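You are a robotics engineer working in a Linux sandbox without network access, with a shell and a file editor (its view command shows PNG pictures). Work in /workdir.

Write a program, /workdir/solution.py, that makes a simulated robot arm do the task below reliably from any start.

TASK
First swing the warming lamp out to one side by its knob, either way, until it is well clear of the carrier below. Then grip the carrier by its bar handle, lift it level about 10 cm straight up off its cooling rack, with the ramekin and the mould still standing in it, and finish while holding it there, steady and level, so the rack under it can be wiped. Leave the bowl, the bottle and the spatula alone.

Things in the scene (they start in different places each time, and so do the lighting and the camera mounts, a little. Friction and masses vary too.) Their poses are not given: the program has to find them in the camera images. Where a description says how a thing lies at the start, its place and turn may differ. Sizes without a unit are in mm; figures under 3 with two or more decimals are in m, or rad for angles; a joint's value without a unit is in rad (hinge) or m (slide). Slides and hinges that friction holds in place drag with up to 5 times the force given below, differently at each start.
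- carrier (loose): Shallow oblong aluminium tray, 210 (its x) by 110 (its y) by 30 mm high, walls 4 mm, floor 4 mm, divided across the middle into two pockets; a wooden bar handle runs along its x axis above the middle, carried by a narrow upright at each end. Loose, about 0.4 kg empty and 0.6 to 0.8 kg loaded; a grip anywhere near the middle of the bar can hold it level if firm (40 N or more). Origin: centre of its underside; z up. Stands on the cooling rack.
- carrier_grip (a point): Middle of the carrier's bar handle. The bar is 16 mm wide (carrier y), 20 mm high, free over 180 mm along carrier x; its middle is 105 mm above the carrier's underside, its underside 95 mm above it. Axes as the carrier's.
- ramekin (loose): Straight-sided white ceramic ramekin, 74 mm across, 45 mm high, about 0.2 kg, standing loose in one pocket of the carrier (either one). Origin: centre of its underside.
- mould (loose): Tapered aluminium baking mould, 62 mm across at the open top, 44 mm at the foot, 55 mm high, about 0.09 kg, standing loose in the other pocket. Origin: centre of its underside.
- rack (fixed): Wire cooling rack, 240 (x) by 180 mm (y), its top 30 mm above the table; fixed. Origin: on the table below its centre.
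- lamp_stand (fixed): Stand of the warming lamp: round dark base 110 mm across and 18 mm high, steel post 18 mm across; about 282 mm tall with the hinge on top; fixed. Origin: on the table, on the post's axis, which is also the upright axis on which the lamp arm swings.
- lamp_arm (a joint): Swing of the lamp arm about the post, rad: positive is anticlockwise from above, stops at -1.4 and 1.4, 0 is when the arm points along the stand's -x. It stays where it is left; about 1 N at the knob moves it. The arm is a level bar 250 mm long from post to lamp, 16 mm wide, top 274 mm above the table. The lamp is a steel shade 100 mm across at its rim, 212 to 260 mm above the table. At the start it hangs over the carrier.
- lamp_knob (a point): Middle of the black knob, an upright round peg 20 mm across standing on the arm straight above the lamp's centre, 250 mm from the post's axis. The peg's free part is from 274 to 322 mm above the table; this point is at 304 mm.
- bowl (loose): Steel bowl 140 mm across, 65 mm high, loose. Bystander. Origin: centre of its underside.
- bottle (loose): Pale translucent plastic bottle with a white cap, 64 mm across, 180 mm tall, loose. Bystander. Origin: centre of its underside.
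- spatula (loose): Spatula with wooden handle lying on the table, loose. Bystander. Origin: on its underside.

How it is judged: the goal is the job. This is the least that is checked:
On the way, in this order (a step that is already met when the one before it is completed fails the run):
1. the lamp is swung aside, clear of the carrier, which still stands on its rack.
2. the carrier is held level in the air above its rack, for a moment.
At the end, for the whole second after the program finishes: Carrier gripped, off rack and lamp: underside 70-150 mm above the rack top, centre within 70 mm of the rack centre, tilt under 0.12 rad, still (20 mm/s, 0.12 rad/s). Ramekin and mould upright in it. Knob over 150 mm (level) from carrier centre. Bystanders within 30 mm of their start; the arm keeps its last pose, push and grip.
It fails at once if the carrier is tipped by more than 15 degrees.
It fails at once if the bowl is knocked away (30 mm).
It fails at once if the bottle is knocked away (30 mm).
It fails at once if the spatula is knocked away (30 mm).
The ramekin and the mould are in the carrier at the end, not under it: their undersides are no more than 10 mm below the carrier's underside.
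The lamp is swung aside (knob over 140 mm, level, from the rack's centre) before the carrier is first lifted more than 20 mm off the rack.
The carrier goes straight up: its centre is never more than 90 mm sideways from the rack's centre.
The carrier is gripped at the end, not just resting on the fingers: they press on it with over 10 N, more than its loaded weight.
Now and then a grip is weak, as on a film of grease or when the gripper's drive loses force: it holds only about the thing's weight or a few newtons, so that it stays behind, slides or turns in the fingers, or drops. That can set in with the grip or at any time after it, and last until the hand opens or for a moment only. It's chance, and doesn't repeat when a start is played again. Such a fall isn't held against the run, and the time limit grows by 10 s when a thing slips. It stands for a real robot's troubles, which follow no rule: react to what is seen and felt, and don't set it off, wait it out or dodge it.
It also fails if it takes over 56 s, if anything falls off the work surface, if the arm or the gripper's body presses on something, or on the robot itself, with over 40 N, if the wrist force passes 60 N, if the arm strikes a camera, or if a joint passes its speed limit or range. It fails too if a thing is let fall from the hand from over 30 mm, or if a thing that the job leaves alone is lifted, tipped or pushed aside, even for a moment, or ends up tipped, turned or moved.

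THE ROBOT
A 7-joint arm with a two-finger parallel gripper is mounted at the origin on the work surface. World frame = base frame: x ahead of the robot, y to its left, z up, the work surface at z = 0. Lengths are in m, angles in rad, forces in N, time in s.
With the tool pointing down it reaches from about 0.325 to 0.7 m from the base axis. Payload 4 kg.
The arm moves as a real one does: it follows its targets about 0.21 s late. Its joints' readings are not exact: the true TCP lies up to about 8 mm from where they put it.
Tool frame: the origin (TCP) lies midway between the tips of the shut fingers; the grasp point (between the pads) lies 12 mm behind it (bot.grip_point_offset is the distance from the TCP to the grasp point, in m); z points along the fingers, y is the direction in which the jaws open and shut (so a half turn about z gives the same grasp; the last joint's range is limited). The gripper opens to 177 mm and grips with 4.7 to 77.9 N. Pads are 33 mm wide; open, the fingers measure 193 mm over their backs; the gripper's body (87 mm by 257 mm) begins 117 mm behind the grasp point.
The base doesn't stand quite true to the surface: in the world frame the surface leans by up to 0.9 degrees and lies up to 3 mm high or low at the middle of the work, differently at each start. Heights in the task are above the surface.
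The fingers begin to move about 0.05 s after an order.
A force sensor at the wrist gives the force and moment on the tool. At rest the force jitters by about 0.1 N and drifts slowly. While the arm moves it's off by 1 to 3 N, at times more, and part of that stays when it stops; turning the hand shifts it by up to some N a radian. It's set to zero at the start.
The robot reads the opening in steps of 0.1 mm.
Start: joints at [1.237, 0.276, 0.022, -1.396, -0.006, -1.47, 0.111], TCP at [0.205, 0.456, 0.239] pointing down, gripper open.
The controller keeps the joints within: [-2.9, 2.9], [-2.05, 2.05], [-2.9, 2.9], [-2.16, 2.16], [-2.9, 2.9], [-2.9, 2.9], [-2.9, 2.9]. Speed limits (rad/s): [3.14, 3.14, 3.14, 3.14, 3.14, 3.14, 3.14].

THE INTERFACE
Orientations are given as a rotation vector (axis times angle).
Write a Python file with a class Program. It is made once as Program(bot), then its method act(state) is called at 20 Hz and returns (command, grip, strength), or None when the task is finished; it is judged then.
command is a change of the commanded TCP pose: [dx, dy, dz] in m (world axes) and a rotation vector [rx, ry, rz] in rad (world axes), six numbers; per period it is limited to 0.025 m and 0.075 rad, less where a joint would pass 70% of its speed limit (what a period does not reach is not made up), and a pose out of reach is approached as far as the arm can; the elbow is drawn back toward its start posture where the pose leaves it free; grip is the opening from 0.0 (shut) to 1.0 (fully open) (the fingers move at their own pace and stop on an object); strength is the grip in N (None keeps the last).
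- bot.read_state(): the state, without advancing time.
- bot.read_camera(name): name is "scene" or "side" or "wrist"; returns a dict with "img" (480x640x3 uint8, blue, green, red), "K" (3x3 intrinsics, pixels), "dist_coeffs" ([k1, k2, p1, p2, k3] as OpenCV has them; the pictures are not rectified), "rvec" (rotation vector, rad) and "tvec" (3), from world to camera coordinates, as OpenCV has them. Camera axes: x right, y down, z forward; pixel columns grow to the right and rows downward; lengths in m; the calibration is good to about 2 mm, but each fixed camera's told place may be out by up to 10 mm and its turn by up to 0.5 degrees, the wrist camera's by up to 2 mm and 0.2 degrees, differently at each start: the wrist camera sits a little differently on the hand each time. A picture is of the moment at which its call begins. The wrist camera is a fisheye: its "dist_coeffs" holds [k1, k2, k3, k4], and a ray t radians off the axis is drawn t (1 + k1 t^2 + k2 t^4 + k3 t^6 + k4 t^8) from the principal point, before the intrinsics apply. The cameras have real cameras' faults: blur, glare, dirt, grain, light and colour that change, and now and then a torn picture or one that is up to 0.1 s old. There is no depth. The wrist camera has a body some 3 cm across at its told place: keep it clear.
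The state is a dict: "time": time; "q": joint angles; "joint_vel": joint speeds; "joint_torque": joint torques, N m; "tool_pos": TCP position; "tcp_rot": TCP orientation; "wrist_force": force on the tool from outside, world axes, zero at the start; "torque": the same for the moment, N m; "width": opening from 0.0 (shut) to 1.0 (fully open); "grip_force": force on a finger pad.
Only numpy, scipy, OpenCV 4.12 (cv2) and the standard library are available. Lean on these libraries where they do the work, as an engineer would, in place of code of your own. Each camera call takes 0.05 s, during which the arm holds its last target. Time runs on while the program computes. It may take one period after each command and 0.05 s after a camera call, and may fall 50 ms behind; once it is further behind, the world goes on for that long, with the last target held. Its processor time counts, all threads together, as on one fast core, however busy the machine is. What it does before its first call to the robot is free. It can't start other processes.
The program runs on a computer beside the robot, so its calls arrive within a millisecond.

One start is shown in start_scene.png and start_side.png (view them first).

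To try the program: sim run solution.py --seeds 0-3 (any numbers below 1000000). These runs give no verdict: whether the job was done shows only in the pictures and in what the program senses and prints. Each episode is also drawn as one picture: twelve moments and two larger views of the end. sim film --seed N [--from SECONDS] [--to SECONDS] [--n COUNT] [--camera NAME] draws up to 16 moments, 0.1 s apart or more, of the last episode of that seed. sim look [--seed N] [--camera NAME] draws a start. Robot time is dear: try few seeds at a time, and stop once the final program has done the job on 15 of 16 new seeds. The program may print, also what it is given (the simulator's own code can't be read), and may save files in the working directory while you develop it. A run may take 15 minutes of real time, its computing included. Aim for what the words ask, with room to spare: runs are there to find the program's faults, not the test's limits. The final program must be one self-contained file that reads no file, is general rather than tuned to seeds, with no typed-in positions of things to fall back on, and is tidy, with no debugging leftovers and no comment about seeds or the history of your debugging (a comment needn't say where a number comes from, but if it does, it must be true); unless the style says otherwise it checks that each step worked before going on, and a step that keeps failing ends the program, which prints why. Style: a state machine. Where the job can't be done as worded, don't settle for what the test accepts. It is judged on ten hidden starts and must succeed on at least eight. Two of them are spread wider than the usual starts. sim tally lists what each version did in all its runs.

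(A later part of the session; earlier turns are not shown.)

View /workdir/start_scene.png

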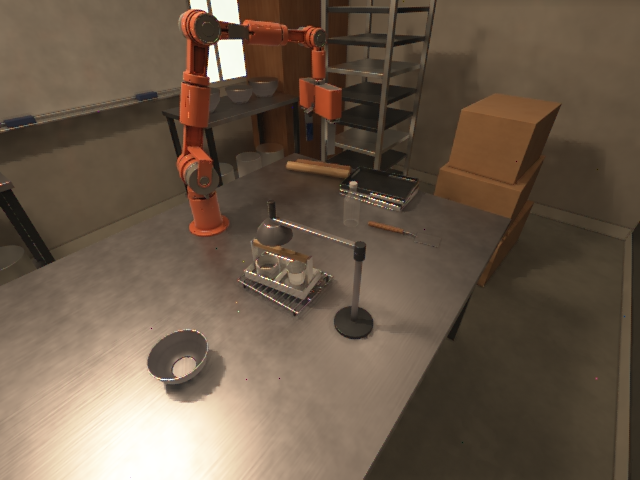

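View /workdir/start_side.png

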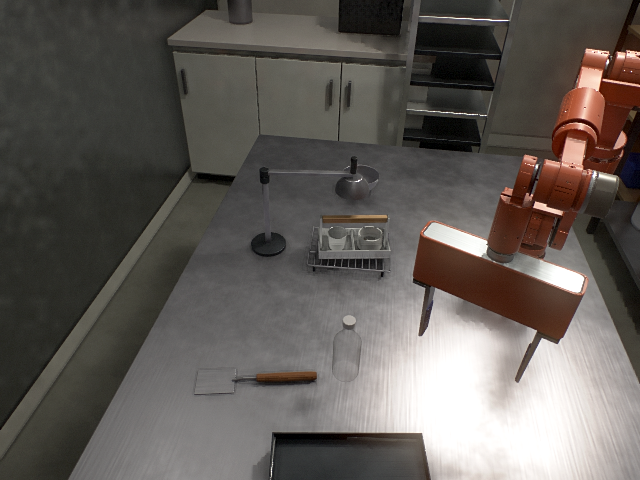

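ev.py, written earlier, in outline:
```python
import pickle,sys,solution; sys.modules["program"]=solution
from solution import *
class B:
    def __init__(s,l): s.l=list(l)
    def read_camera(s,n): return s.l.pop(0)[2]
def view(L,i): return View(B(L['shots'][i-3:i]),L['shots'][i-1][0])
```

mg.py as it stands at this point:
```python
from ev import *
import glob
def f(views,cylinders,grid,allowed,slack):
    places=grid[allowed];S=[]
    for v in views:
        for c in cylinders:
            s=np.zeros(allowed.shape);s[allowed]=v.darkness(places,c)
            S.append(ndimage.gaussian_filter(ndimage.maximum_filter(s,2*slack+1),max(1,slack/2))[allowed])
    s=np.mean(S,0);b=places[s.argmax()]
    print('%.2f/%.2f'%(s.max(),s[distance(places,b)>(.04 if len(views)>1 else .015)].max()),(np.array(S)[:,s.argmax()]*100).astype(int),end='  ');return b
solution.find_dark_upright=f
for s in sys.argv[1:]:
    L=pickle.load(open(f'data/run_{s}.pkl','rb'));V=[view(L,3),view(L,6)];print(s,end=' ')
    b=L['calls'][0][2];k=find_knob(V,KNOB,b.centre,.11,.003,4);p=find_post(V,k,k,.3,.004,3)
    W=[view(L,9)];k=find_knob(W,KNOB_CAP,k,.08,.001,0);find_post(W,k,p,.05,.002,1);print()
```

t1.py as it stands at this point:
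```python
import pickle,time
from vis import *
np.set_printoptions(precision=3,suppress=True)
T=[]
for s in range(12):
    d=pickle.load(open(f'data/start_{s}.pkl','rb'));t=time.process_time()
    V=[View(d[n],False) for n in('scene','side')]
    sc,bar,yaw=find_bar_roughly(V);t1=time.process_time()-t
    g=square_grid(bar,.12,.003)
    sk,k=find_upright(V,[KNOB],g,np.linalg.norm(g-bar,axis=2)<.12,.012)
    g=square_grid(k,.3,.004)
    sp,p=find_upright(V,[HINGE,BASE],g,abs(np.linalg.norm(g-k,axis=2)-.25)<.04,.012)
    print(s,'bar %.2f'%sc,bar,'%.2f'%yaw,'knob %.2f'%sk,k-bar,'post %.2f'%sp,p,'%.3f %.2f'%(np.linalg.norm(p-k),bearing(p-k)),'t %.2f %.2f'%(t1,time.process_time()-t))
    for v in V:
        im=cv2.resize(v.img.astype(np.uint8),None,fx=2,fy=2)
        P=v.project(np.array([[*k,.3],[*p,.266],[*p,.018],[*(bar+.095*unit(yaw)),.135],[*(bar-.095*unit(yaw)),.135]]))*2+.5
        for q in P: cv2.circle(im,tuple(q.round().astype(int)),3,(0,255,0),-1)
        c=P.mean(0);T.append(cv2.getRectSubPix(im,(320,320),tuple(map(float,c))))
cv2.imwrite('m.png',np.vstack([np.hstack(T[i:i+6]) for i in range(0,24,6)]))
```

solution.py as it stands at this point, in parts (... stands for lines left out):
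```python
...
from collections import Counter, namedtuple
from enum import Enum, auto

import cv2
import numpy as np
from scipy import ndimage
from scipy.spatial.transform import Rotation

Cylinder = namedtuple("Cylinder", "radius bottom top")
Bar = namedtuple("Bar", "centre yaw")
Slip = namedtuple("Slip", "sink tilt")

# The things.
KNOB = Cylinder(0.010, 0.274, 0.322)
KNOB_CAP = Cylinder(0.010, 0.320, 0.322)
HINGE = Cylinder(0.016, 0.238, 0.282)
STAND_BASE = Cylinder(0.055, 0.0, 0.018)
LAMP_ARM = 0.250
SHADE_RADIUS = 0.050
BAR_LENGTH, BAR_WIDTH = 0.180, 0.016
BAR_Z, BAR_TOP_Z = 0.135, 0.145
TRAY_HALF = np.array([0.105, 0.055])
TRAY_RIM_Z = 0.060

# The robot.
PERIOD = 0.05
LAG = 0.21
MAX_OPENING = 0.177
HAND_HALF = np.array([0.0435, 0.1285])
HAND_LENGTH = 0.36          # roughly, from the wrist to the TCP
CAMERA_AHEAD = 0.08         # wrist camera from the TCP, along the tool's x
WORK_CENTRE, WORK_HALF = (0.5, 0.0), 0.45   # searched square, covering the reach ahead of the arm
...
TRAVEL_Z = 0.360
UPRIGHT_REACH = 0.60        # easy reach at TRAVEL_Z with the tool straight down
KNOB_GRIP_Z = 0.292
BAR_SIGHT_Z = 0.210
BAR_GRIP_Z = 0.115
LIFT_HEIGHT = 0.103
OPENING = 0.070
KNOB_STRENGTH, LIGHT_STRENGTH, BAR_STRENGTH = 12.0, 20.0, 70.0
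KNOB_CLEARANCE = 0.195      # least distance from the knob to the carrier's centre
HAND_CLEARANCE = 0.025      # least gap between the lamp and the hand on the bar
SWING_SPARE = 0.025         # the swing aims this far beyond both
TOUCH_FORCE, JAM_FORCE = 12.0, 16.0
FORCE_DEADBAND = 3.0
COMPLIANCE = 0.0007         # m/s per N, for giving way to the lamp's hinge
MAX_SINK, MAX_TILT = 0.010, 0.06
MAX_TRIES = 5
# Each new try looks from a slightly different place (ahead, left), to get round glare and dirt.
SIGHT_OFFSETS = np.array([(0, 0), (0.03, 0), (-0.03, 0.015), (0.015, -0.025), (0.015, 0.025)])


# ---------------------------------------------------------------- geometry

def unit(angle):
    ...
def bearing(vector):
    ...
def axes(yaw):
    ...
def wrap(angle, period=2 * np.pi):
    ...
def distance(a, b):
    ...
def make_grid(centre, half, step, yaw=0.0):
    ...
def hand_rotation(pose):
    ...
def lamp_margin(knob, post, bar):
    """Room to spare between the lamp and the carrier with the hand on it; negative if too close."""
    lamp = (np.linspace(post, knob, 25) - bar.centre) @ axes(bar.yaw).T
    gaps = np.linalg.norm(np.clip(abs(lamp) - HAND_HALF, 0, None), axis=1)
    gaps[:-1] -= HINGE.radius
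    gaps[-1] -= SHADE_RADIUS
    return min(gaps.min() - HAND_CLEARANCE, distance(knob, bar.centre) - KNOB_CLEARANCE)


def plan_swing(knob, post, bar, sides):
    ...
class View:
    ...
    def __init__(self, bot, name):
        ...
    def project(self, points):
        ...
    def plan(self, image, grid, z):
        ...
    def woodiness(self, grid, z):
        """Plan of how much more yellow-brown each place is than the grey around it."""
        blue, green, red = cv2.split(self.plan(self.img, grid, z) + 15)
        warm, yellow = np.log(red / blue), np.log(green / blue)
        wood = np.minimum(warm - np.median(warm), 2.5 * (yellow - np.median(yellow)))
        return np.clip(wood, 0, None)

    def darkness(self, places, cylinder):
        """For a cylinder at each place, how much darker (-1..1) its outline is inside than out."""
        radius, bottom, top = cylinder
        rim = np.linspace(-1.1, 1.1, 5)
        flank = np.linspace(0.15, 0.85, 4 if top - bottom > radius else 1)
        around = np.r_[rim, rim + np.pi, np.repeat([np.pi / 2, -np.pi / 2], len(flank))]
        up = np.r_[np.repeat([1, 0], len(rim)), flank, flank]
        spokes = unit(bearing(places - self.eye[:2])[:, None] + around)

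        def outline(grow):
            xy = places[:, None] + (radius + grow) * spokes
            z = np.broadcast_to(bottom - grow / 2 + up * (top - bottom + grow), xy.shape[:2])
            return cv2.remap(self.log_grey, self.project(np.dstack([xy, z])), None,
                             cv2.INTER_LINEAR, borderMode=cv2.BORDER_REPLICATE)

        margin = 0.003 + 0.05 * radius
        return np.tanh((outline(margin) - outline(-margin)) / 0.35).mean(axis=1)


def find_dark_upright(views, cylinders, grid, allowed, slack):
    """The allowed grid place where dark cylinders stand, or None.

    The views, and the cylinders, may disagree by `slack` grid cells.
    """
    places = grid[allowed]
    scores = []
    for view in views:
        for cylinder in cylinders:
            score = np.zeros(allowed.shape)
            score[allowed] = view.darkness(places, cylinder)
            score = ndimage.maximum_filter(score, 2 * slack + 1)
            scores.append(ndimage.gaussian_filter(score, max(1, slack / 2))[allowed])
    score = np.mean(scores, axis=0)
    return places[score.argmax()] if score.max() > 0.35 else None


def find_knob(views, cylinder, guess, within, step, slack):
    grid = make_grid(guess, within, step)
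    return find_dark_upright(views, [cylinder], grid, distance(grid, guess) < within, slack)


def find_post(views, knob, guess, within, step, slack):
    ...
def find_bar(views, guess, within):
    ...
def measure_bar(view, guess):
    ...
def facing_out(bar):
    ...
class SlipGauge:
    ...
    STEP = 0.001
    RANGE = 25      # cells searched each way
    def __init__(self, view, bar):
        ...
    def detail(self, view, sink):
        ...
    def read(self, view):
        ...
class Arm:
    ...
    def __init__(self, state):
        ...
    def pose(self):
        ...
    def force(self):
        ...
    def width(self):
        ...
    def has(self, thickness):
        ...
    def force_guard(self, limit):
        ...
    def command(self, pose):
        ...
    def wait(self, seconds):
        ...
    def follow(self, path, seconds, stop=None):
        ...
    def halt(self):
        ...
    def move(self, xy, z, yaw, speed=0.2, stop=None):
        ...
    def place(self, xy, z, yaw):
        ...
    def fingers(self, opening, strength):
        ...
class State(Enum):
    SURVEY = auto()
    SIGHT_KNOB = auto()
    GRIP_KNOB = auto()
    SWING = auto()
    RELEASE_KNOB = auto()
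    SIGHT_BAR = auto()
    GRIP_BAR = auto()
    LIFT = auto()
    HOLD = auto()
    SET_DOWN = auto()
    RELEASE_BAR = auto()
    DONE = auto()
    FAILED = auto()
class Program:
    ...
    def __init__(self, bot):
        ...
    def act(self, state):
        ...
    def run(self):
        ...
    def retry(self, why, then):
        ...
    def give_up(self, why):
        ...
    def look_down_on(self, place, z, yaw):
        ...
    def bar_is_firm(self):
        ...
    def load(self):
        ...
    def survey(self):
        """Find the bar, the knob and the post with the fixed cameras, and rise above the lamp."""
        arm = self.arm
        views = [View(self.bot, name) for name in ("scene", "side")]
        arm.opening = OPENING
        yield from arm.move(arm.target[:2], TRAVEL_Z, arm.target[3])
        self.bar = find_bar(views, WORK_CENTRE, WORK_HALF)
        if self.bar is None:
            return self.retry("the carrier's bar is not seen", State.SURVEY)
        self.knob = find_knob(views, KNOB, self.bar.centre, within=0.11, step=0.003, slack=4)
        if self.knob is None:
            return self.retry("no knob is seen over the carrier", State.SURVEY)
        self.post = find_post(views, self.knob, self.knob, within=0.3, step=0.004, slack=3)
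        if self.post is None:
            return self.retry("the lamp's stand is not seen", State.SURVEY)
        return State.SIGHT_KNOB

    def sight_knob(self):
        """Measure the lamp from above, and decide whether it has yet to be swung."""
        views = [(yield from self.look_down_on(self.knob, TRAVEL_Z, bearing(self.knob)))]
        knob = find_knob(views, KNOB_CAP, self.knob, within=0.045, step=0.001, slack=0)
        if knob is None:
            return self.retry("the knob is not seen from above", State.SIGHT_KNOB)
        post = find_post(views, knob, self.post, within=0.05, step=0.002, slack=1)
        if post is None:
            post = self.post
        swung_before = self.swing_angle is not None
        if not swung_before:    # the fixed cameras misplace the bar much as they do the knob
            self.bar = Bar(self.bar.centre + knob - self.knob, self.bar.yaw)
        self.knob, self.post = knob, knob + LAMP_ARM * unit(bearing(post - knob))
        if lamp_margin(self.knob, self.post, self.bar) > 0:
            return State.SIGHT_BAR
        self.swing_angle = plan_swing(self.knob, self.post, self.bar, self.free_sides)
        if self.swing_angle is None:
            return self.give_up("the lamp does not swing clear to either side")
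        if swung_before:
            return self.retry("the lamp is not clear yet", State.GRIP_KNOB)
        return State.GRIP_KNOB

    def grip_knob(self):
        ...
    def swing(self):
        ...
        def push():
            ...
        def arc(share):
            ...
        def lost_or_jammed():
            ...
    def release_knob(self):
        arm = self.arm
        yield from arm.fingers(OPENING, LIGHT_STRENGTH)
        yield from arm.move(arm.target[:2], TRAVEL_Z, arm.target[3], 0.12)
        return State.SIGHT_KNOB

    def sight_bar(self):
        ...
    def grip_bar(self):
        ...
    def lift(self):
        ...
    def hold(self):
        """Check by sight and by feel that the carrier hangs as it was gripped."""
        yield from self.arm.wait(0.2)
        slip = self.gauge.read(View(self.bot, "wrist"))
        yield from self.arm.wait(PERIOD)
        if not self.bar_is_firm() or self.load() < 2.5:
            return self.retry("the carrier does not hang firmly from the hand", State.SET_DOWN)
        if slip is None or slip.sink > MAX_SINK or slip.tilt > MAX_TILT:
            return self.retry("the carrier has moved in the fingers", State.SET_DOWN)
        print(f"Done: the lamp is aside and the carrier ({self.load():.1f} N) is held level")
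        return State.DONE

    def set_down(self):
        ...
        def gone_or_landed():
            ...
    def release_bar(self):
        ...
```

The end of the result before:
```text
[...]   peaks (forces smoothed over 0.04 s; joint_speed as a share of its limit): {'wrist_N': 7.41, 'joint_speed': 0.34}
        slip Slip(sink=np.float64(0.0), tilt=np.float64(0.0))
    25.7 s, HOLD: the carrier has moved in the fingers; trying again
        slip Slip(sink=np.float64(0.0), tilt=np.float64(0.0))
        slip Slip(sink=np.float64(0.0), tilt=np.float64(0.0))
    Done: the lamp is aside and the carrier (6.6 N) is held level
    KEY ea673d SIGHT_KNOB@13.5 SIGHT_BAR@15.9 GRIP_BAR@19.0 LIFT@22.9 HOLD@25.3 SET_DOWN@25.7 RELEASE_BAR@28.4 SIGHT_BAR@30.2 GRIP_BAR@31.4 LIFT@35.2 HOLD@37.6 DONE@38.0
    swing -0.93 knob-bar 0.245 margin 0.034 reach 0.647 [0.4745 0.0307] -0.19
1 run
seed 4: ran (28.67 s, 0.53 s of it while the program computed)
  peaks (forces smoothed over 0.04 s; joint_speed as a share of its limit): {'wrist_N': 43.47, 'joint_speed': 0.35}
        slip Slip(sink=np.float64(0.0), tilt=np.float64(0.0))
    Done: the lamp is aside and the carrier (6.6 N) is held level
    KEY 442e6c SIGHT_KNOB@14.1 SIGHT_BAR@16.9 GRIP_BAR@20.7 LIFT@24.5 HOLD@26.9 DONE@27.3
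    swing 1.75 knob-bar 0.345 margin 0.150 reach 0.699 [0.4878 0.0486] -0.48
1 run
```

```bash
cd /workdir; cat > mg2.py <<'E'
from ev import *
def outl(self,places,c,m):
    radius,bottom,top=c
    rim=np.linspace(-1.1,1.1,5);flank=np.linspace(.15,.85,4 if top-bottom>radius else 1)
    around=np.r_[rim,rim+np.pi,np.repeat([np.pi/2,-np.pi/2],len(flank))];up=np.r_[np.repeat([1,0],5),flank,flank]
    sp=unit(bearing(places-self.eye[:2])[:,None]+around)
    xy=places[:,None]+(radius+m)*sp;z=np.broadcast_to(bottom-m/2+up*(top-bottom+m),xy.shape[:2])
    return cv2.remap(self.log_grey,self.project(np.dstack([xy,z])),None,cv2.INTER_LINEAR,borderMode=cv2.BORDER_REPLICATE)
def t(x,s): return np.tanh(x/s)
M={'old':lambda o,i,c:t(o-i,.35).mean(1),
 'soft':lambda o,i,c:t(o-i,.15).mean(1),
 'unif':lambda o,i,c:t(o-(np.c_[i,c].mean(1)+np.c_[i,c].std(1))[:,None],.25).mean(1),
 'ncc':lambda o,i,c:(o.mean(1)-np.c_[i,c].mean(1))/2/(np.c_[o,o,i,c].std(1)+.02),
 'rel':lambda o,i,c:t(o-i,.1+2*np.c_[i,c].std(1)[:,None]).mean(1),
 'rel3':lambda o,i,c:t(o-np.c_[i,c].mean(1)[:,None],.08+3*np.c_[i,c].std(1)[:,None]).mean(1),
}
def f(views,c,grid,allowed,slack,truth):
    P=grid[allowed];O=[[outl(v,P,c,m) for m in(.0035,-.0035,-.007)] for v in views]
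    for n,g in M.items():
        S=[]
        for o in O:
            s=np.zeros(allowed.shape);s[allowed]=g(*o)
            S.append(ndimage.gaussian_filter(ndimage.maximum_filter(s,2*slack+1),max(1,slack/2))[allowed])
        s=np.mean(S,0);far=distance(P,truth)>(.035 if len(views)>1 else .012)
        print(n,'%.2f/%.2f'%(s[~far].max(),s[far].max()),('%12s'%((P[far][s[far].argmax()]-truth)*1e3).astype(int)) if n=='old' else '',end=' ')
    print()
R=[pickle.load(open(f'data/run_{s}.pkl','rb')) for s in range(9)]
for mode in 'disc','circle','wrist','wrist2':
  print(mode)
  for L in R:
    V=[view(L,3),view(L,6)];b,k,p=[c[2] for c in L['calls'][:3]];kn=[c for c in L['calls'] if c[0]=='knob']
    if mode[0]!='w':
        g=make_grid(b.centre,.11,.003);a=distance(g,b.centre)<.11
        if mode=='circle':a&=abs(distance(g,p)-.25)<.025
        f(V,KNOB,g,a,4,k)
    else:
        _,i,k=kn[1 if mode=='wrist' else 2];g=make_grid(k,.08,.001);f([view(L,i)],KNOB_CAP,g,distance(g,k)<.08,0,k)
E
python3 mg2.py
```

```text
disc
old 0.78/0.50    [-12  32] soft 0.94/0.62  unif 0.85/0.30  ncc 0.81/0.50  rel 0.71/0.38  rel3 0.69/0.35  
old 0.56/0.53    [-12  33] soft 0.70/0.70  unif 0.44/0.34  ncc 0.63/0.54  rel 0.43/0.47  rel3 0.47/0.45  
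old 0.61/0.44    [ 12 -33] soft 0.83/0.60  unif 0.64/0.21  ncc 0.74/0.50  rel 0.58/0.35  rel3 0.59/0.33  
old 0.67/0.57    [-15  33] soft 0.85/0.73  unif 0.67/0.41  ncc 0.76/0.60  rel 0.59/0.48  rel3 0.58/0.45  
old 0.76/0.63    [ 12 -33] soft 0.90/0.76  unif 0.72/0.31  ncc 0.73/0.51  rel 0.55/0.49  rel3 0.56/0.46  
old 0.76/0.58    [ 12 -33] soft 0.90/0.72  unif 0.82/0.34  ncc 0.79/0.54  rel 0.68/0.40  rel3 0.67/0.38  
old 0.76/0.55    [-12  33] soft 0.90/0.71  unif 0.83/0.21  ncc 0.81/0.50  rel 0.69/0.36  rel3 0.69/0.33  
old 0.66/0.47    [ 12 -33] soft 0.85/0.64  unif 0.69/0.23  ncc 0.78/0.51  rel 0.61/0.38  rel3 0.63/0.34  
old 0.71/0.52    [-12  33] soft 0.84/0.69  unif 0.68/0.24  ncc 0.73/0.43  rel 0.62/0.32  rel3 0.61/0.30  
circle
old 0.78/0.43    [  9 -36] soft 0.94/0.51  unif 0.85/0.18  ncc 0.81/0.44  rel 0.71/0.32  rel3 0.69/0.29  
old 0.56/0.53    [-12  33] soft 0.70/0.70  unif 0.44/0.19  ncc 0.63/0.51  rel 0.43/0.40  rel3 0.46/0.37  
old 0.61/0.44    [ 12 -33] soft 0.83/0.60  unif 0.64/0.23  ncc 0.74/0.50  rel 0.58/0.35  rel3 0.59/0.32  
old 0.67/0.55    [-12  33] soft 0.85/0.72  unif 0.67/0.38  ncc 0.76/0.59  rel 0.59/0.47  rel3 0.58/0.44  
old 0.76/0.63    [ 12 -33] soft 0.89/0.75  unif 0.73/0.31  ncc 0.73/0.51  rel 0.55/0.49  rel3 0.56/0.46  
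old 0.76/0.57    [ 12 -33] soft 0.90/0.71  unif 0.82/0.35  ncc 0.79/0.53  rel 0.68/0.39  rel3 0.67/0.37  
old 0.76/0.54    [-12  33] soft 0.90/0.70  unif 0.83/0.23  ncc 0.81/0.49  rel 0.69/0.35  rel3 0.69/0.32  
old 0.66/0.47    [ 12 -33] soft 0.85/0.63  unif 0.69/0.24  ncc 0.78/0.51  rel 0.61/0.38  rel3 0.63/0.34  
old 0.71/0.52    [-12  33] soft 0.84/0.69  unif 0.68/0.24  ncc 0.73/0.42  rel 0.62/0.32  rel3 0.61/0.30  
wrist
old 0.91/0.61      [26  5] soft 0.99/0.83  unif 0.94/0.68  ncc 0.89/0.76  rel 0.97/0.71  rel3 0.97/0.72  
old 0.92/0.72    [ 28 -10] soft 0.99/0.90  unif 0.85/0.73  ncc 0.83/0.71  rel 0.93/0.73  rel3 0.87/0.76  
old 0.72/0.44    [-30  45] soft 0.93/0.73  unif 0.73/0.46  ncc 0.75/0.70  rel 0.87/0.62  rel3 0.81/0.64  
old 0.88/0.79    [ 26 -13] soft 0.98/0.95  unif 0.82/0.78  ncc 0.78/0.76  rel 0.93/0.80  rel3 0.85/0.79  
old 0.91/0.64    [ 19 -17] soft 0.99/0.84  unif 0.91/0.66  ncc 0.86/0.73  rel 0.97/0.66  rel3 0.93/0.68  
old 0.90/0.65    [ 43 -52] soft 0.99/0.88  unif 0.86/0.60  ncc 0.83/0.73  rel 0.94/0.63  rel3 0.88/0.64  
old 0.67/0.42      [51 15] soft 0.95/0.72  unif 0.71/0.37  ncc 0.81/0.64  rel 0.83/0.61  rel3 0.79/0.55  
old 0.85/0.67      [34  6] soft 0.98/0.81  unif 0.84/0.69  ncc 0.80/0.75  rel 0.93/0.77  rel3 0.88/0.77  
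old 0.94/0.67    [ 28 -11] soft 0.99/0.86  unif 0.95/0.68  ncc 0.88/0.74  rel 0.96/0.74  rel3 0.94/0.70  
wrist2
old 0.91/0.64      [27  0] soft 1.00/0.80  unif 0.95/0.64  ncc 0.89/0.72  rel 0.98/0.72  rel3 0.97/0.72  
old 0.96/0.73      [21 15] soft 1.00/0.86  unif 0.97/0.70  ncc 0.88/0.77  rel 0.98/0.73  rel3 0.96/0.73  
old 0.76/0.52      [27  2] soft 0.96/0.78  unif 0.84/0.55  ncc 0.84/0.66  rel 0.94/0.69  rel3 0.93/0.67  
old 0.94/0.75    [-25  45] soft 1.00/0.92  unif 0.94/0.64  ncc 0.88/0.71  rel 0.97/0.70  rel3 0.93/0.67  
old 0.97/0.73      [26  2] soft 1.00/0.85  unif 0.98/0.71  ncc 0.91/0.75  rel 0.99/0.76  rel3 0.98/0.76  
old 0.90/0.72      [11 76] soft 0.99/0.93  unif 0.92/0.67  ncc 0.86/0.72  rel 0.96/0.71  rel3 0.93/0.68  
old 0.78/0.55      [25 -8] soft 0.97/0.76  unif 0.81/0.55  ncc 0.82/0.70  rel 0.89/0.66  rel3 0.85/0.64  
old 0.87/0.61    [ 24 -14] soft 0.99/0.83  unif 0.90/0.56  ncc 0.85/0.67  rel 0.95/0.66  rel3 0.92/0.62  
old 0.96/0.71      [26 -4] soft 1.00/0.87  unif 0.98/0.68  ncc 0.91/0.72  rel 0.97/0.79  rel3 0.96/0.76
```

```bash
cd /workdir; grep -c SHADE_RIM solution.py; cat > ed2.py <<'E'
s=open('solution.py').read()
def rep(a,b):
    global s
    assert s.count(a)==1,a
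    s=s.replace(a,b)
rep('"radius bottom top")','"radius bottom top dark", defaults=[True])')
rep('LAMP_ARM = 0.250\nSHADE_RADIUS = 0.050\n','SHADE_RIM = Cylinder(0.050, 0.212, 0.214, dark=False)\nLAMP_ARM = 0.250\n')
rep('-= SHADE_RADIUS','-= SHADE_RIM.radius')
rep('''    def darkness(self, places, cylinder):
        """For a cylinder at each place, how much darker (-1..1) its outline is inside than out."""
        radius, bottom, top = cylinder
''','''    def outline_score(self, places, cylinder):
        """For a cylinder at each place, how well (up to 1) its outline shows in the picture.

        A dark one must be evenly darker inside than out; for another, any contrast counts.
        """
        radius, bottom, top, dark = cylinder
''')
rep('''        margin = 0.003 + 0.05 * radius
        return np.tanh((outline(margin) - outline(-margin)) / 0.35).mean(axis=1)
''','''        if not dark:
            return np.tanh(abs(outline(0.002) - outline(-0.002)) / 0.15).mean(axis=1)
        margin = 0.003 + 0.05 * radius
        outside, inside = outline(margin), outline(-margin)
        inside = np.maximum(inside, inside.mean(axis=1, keepdims=True))
        return np.tanh((outside - inside) / 0.3).mean(axis=1)
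''')
s=s.replace('find_dark_upright','find_upright')
rep('where dark cylinders stand','where the cylinders stand')
rep('score.max() > 0.35','score.max() > 0.28')
rep('def find_knob(views, cylinder,','def find_knob(views, cylinders,')
rep('(views, [cylinder], grid','(views, cylinders, grid')
rep('find_knob(views, KNOB, self.bar.centre, within=0.11','find_knob(views, [KNOB], self.bar.centre, within=0.11')
rep('knob = find_knob(views, KNOB_CAP, self.knob, within=0.045, step=0.001, slack=0)','knob = find_knob(views, [KNOB_CAP, SHADE_RIM], self.knob, within=0.055, step=0.001, slack=0)')
rep('''        arm = self.arm
        views = [View(self.bot, name) for name in ("scene", "side")]
''','''        arm = self.arm
        if self.failures[self.state]:   # the hand may be in the way: draw it further aside
            turn = 0.15 * np.sign(arm.target[1])
            yield from arm.move(arm.target[:2] @ axes(turn), TRAVEL_Z, arm.target[3] + turn)
        views = [View(self.bot, name) for name in ("scene", "side")]
''')
open('solution.py','w').write(s)
E
python3 ed2.py; sed -i 's/darkness/outline_score/' ev.py mg.py; sed -i 's/find_dark_upright/find_upright/;s/V,KNOB,/V,[KNOB],/;s/W,KNOB_CAP,/W,[KNOB_CAP,SHADE_RIM],/;s/find_post(W,k,p,.05,.002,1);print()/find_post(W,k,p,.05,.002,1);print((k-L["calls"][3][2])*1e3)/' mg.py; python3 mg.py 0 1 2 3 4 5 6 7 8
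```

```text
0
0 0.79/0.31 [80 78]  0.69/0.19 [52 78 56 89]  0.73/0.49 [91 54]  0.57/0.30 [41 73]  [0. 1.]
1 0.50/0.39 [62 38]  0.66/0.20 [39 73 64 87]  0.76/0.61 [87 64]  0.56/0.32 [44 67]  [ 0. -1.]
2 0.59/0.30 [62 55]  0.65/0.19 [66 60 51 79]  0.54/0.42 [70 38]  0.53/0.26 [44 60]  [0. 0.]
3 0.66/0.45 [55 76]  0.76/0.19 [55 84 71 92]  0.77/0.62 [85 68]  0.45/0.14 [39 49]  [ 0. -1.]
4 0.73/0.38 [69 76]  0.74/0.30 [55 82 66 89]  0.80/0.58 [90 70]  0.63/0.34 [56 69]  [-1.  0.]
5 0.76/0.36 [73 79]  0.73/0.20 [58 86 57 88]  0.72/0.50 [84 59]  0.64/0.33 [48 79]  [-1.  1.]
6 0.77/0.31 [71 82]  0.82/0.21 [66 87 83 91]  0.51/0.34 [67 35]  0.57/0.30 [39 73]  [0. 0.]
7 0.65/0.29 [45 83]  0.74/0.21 [60 79 66 90]  0.79/0.51 [84 72]  0.39/0.14 [34 43]  [0. 0.]
8 0.69/0.26 [49 89]  0.79/0.21 [58 86 81 89]  0.71/0.55 [92 48]  0.47/0.19 [20 74]  [0. 1.]
```

```bash
cd /workdir; python3 - <<'E'
s=open('solution.py').read()
def rep(a,b):
    global s
    assert s.count(a)==1,a
    s=s.replace(a,b)
rep('view.darkness(','view.outline_score(')
rep('0.010, 0.06\n','0.005, 0.05\n')
rep('''        print(f"Done: the lamp is aside and the carrier ({self.load():.1f} N) is held level")
''','''        print(f"Done: knob {1000 * distance(self.knob, self.bar.centre):.0f} mm aside; carrier held, "
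              f"{self.load():.1f} N, sunk {1000 * slip.sink:.0f} mm, turned {slip.tilt:.2f} rad")
''')
open('solution.py','w').write(s)
E
grep -n darkness solution.py; sim run solution.py --seeds 1000-1003 | grep -v printed: | tee o1.txt
cat > ends.py <<'E'
import sys,re,cv2,numpy as np
T=[]
for f in re.findall(r'picture: (\S+)',open(sys.argv[1]).read()):
    im=cv2.imread(f)[675:];T.append(np.hstack([im[:330,130:530],cv2.resize(im[100:320,780:1080],None,fx=1.5,fy=1.5)]))
    cv2.putText(T[-1],f.split('_')[-1][:-4],(5,320),0,.8,(255,255,255),2)
cv2.imwrite('m.png',np.vstack([np.hstack(T[i:i+2]) for i in range(0,len(T),2)]))
E
python3 ends.py o1.txt
```

View /workdir/m.png

```text
seed 1000: ran (27.08 s, 0.48 s of it while the program computed)
  peaks (forces smoothed over 0.04 s; joint_speed as a share of its limit): {'wrist_N': 7.33, 'joint_speed': 0.34}
    Done: knob 239 mm aside; carrier held, 6.0 N, sunk 0 mm, turned 0.00 rad
seed 1001: ran (41.24 s, 0.49 s of it while the program computed)
  peaks (forces smoothed over 0.04 s; joint_speed as a share of its limit): {'wrist_N': 7.13, 'joint_speed': 0.33}
    23.6 s, GRIP_BAR: the grip on the bar is not firm; trying again
    30.4 s, GRIP_BAR: the grip on the bar is not firm; trying again
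    Done: knob 241 mm aside; carrier held, 6.2 N, sunk 0 mm, turned 0.00 rad
seed 1002: ran (26.83 s, 0.53 s of it while the program computed)
  peaks (forces smoothed over 0.04 s; joint_speed as a share of its limit): {'wrist_N': 7.06, 'joint_speed': 0.34}
    Done: knob 231 mm aside; carrier held, 6.6 N, sunk 0 mm, turned 0.00 rad
seed 1003: ran (36.08 s, 0.73 s of it while the program computed)
  peaks (forces smoothed over 0.04 s; joint_speed as a share of its limit): {'wrist_N': 7.62, 'joint_speed': 0.34}
    24.1 s, LIFT: the grip gave way; trying again
    Done: knob 229 mm aside; carrier held, 7.3 N, sunk -2 mm, turned 0.00 rad
seed 1000 drawn, picture: /workdir/pics/film_30_1000.png
seed 1001 drawn, picture: /workdir/pics/film_30_1001.png
seed 1002 drawn, picture: /workdir/pics/film_30_1002.png
seed 1003 drawn, picture: /workdir/pics/film_30_1003.png
4 run
```

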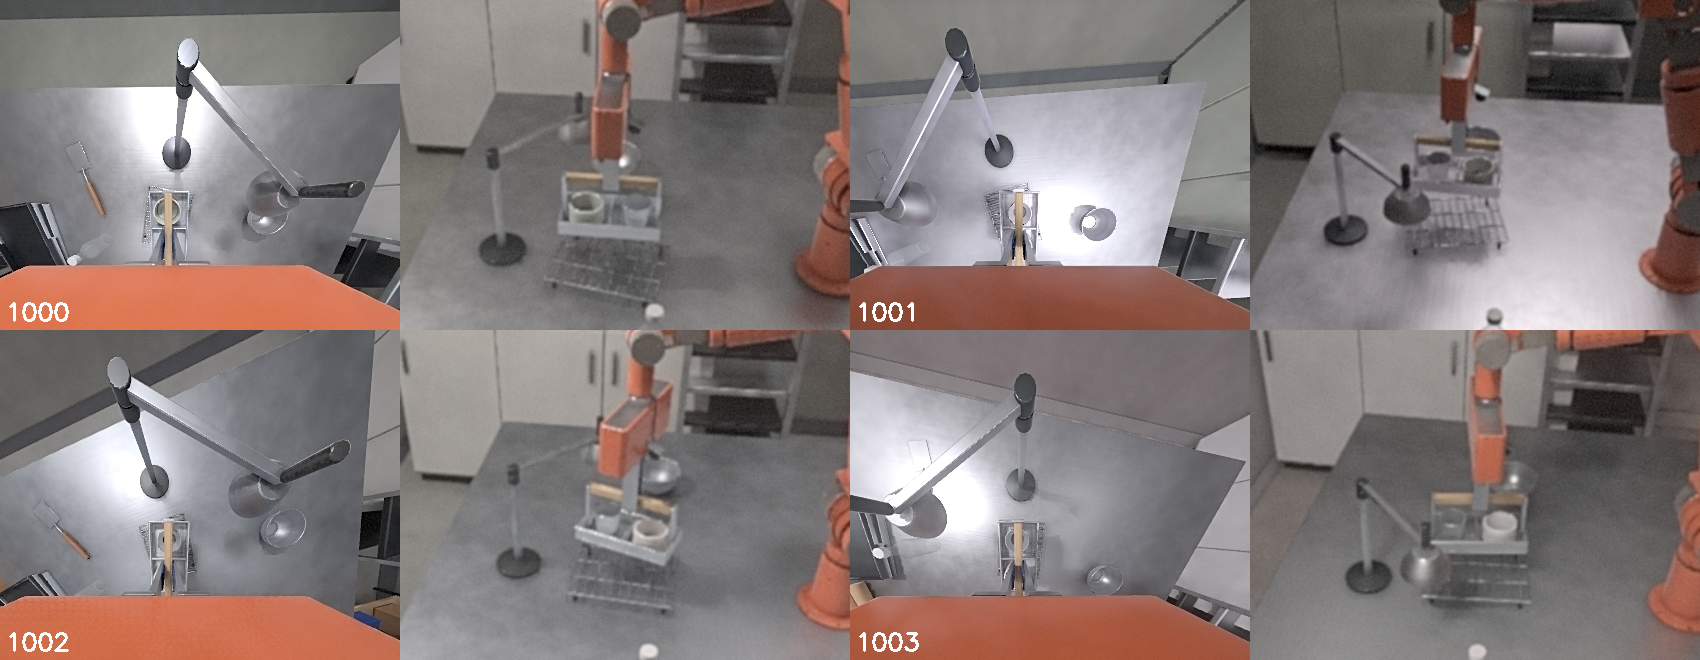

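```bash
cd /workdir; sim run solution.py --seeds 1004-1009 | grep -v printed: | tee o2.txt | grep -v drawn; python3 ends.py o2.txt
```

View /workdir/m.png

```text
seed 1004: ran (27.54 s, 0.59 s of it while the program computed)
  peaks (forces smoothed over 0.04 s; joint_speed as a share of its limit): {'wrist_N': 7.15, 'joint_speed': 0.34}
    Done: knob 227 mm aside; carrier held, 5.7 N, sunk 0 mm, turned 0.00 rad
seed 1005: ran (27.03 s, 0.73 s of it while the program computed)
  peaks (forces smoothed over 0.04 s; joint_speed as a share of its limit): {'wrist_N': 7.09, 'joint_speed': 0.34}
    Done: knob 224 mm aside; carrier held, 6.8 N, sunk 0 mm, turned 0.00 rad
seed 1006: ran (27.31 s, 0.56 s of it while the program computed)
  peaks (forces smoothed over 0.04 s; joint_speed as a share of its limit): {'wrist_N': 7.37, 'joint_speed': 0.35}
    Done: knob 212 mm aside; carrier held, 6.3 N, sunk 0 mm, turned 0.00 rad
seed 1007: ran (26.98 s, 0.73 s of it while the program computed)
  peaks (forces smoothed over 0.04 s; joint_speed as a share of its limit): {'wrist_N': 8.5, 'joint_speed': 0.34}
    Done: knob 231 mm aside; carrier held, 7.2 N, sunk 0 mm, turned 0.00 rad
seed 1008: ran (26.07 s, 0.62 s of it while the program computed)
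  peaks (forces smoothed over 0.04 s; joint_speed as a share of its limit): {'wrist_N': 7.1, 'joint_speed': 0.35}
    Done: knob 225 mm aside; carrier held, 6.5 N, sunk -2 mm, turned 0.00 rad
seed 1009: ran (27.4 s, 0.95 s of it while the program computed)
  peaks (forces smoothed over 0.04 s; joint_speed as a share of its limit): {'wrist_N': 11.05, 'joint_speed': 0.33}
    Done: knob 230 mm aside; carrier held, 7.8 N, sunk 0 mm, turned 0.00 rad
6 run
```

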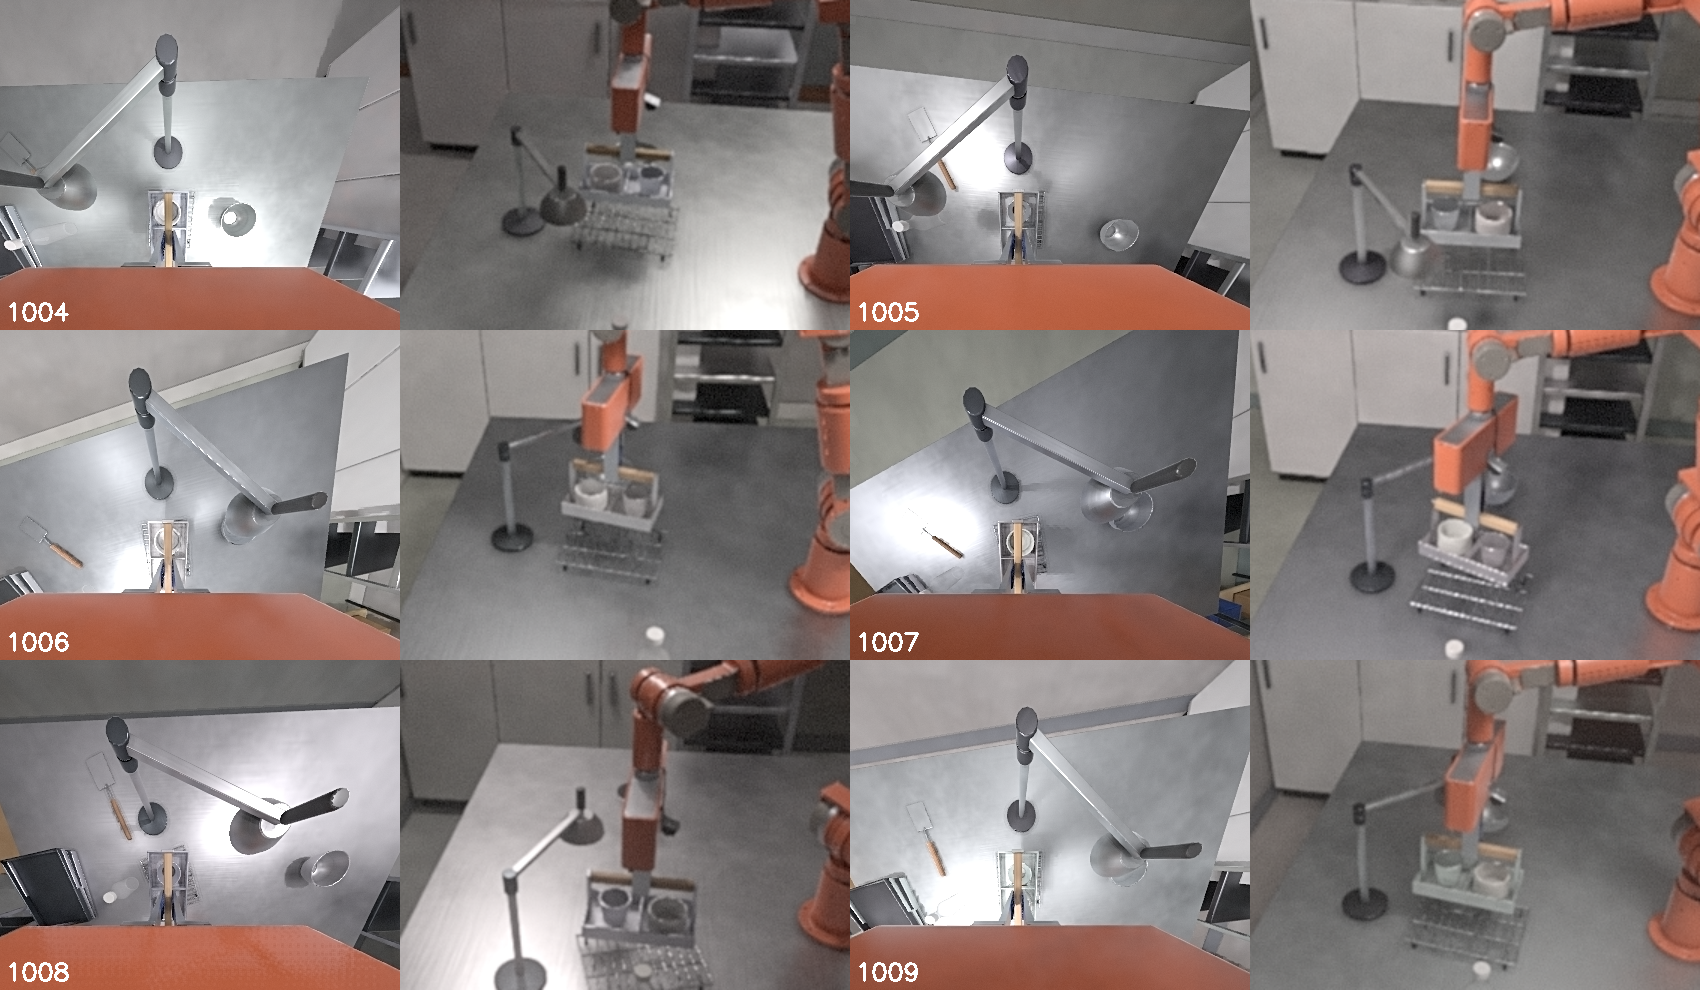

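```bash
cd /workdir; sim run solution.py --seeds 1010-1015 | grep -v printed: | tee o3.txt | grep -v drawn; python3 ends.py o3.txt; sim tally
```

View /workdir/m.png

```text
seed 1010: ran (28.65 s, 0.45 s of it while the program computed)
  peaks (forces smoothed over 0.04 s; joint_speed as a share of its limit): {'wrist_N': 7.16, 'joint_speed': 0.34}
    Done: knob 232 mm aside; carrier held, 6.4 N, sunk 2 mm, turned 0.00 rad
seed 1011: ran (27.11 s, 0.46 s of it while the program computed)
  peaks (forces smoothed over 0.04 s; joint_speed as a share of its limit): {'wrist_N': 10.84, 'joint_speed': 0.33}
    Done: knob 240 mm aside; carrier held, 7.2 N, sunk 0 mm, turned 0.00 rad
seed 1012: ran (27.09 s, 0.44 s of it while the program computed)
  peaks (forces smoothed over 0.04 s; joint_speed as a share of its limit): {'wrist_N': 8.2, 'joint_speed': 0.35}
    Done: knob 237 mm aside; carrier held, 7.2 N, sunk 0 mm, turned 0.00 rad
seed 1013: ran (27.97 s, 0.72 s of it while the program computed)
  peaks (forces smoothed over 0.04 s; joint_speed as a share of its limit): {'wrist_N': 8.91, 'joint_speed': 0.34}
    Done: knob 225 mm aside; carrier held, 6.3 N, sunk 0 mm, turned 0.00 rad
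seed 1014: ran (27.38 s, 0.73 s of it while the program computed)
  peaks (forces smoothed over 0.04 s; joint_speed as a share of its limit): {'wrist_N': 8.27, 'joint_speed': 0.32}
    Done: knob 221 mm aside; carrier held, 7.2 N, sunk 0 mm, turned 0.00 rad
seed 1015: ran (27.27 s, 0.42 s of it while the program computed)
  peaks (forces smoothed over 0.04 s; joint_speed as a share of its limit): {'wrist_N': 11.82, 'joint_speed': 0.33}
    Done: knob 239 mm aside; carrier held, 7.2 N, sunk 0 mm, turned 0.00 rad
6 run
version 1, probe.py: 12 runs, on seeds 0-11; peak wrist force 1 N, highest fall 0 mm, largest shift of a thing to be left alone 0 mm
version 2, probe.py: 3 runs, on seeds 0-2; peak wrist force 2 N, highest fall 0 mm, largest shift of a thing to be left alone 0 mm
version 3, dev.py: 3 runs, on seeds 0-2; peak wrist force 22 N, highest fall 0 mm, largest shift of a thing to be left alone 0 mm
version 4, dev.py: 6 runs, on seeds 3-8; peak wrist force 12 N, highest fall 0 mm, largest shift of a thing to be left alone 0 mm
version 5, dev.py: 1 runs, on seeds 3; peak wrist force 7 N, highest fall 1 mm, largest shift of a thing to be left alone 0 mm
version 6, dev.py: 1 runs, on seeds 4; peak wrist force 44 N, highest fall 0 mm, largest shift of a thing to be left alone 0 mm
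version 7, solution.py as it stands: 16 runs, on seeds 1000-1015; peak wrist force 12 N, highest fall 0 mm, largest shift of a thing to be left alone 0 mm
```

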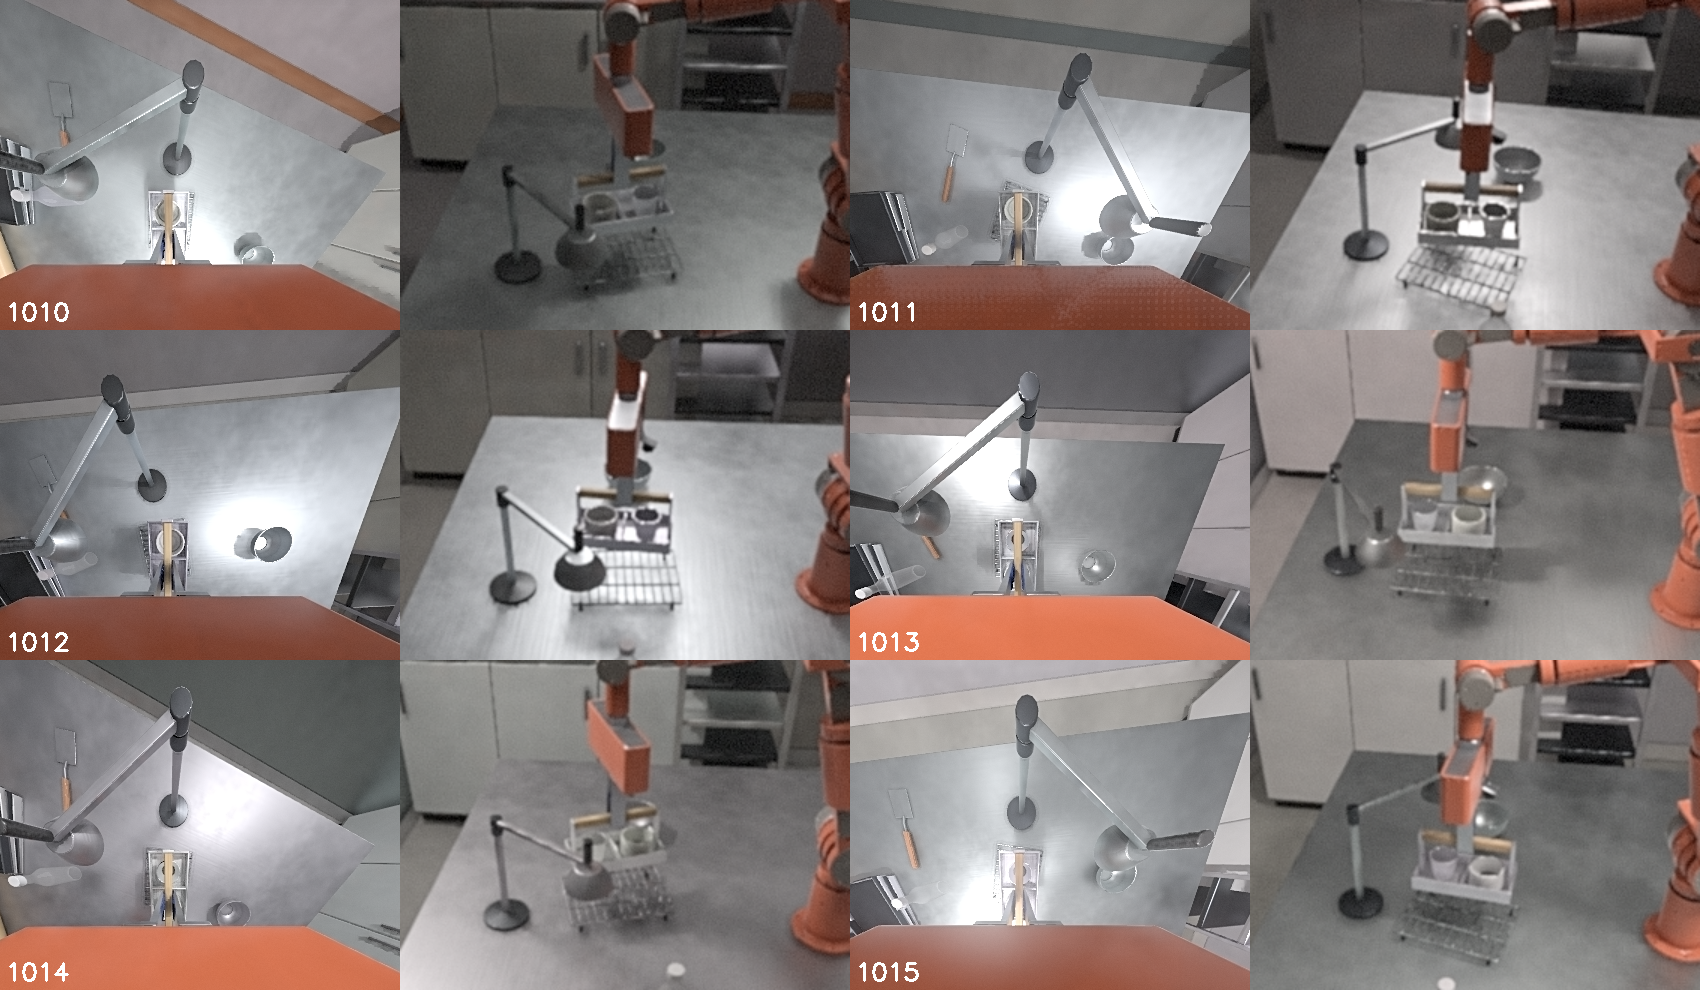

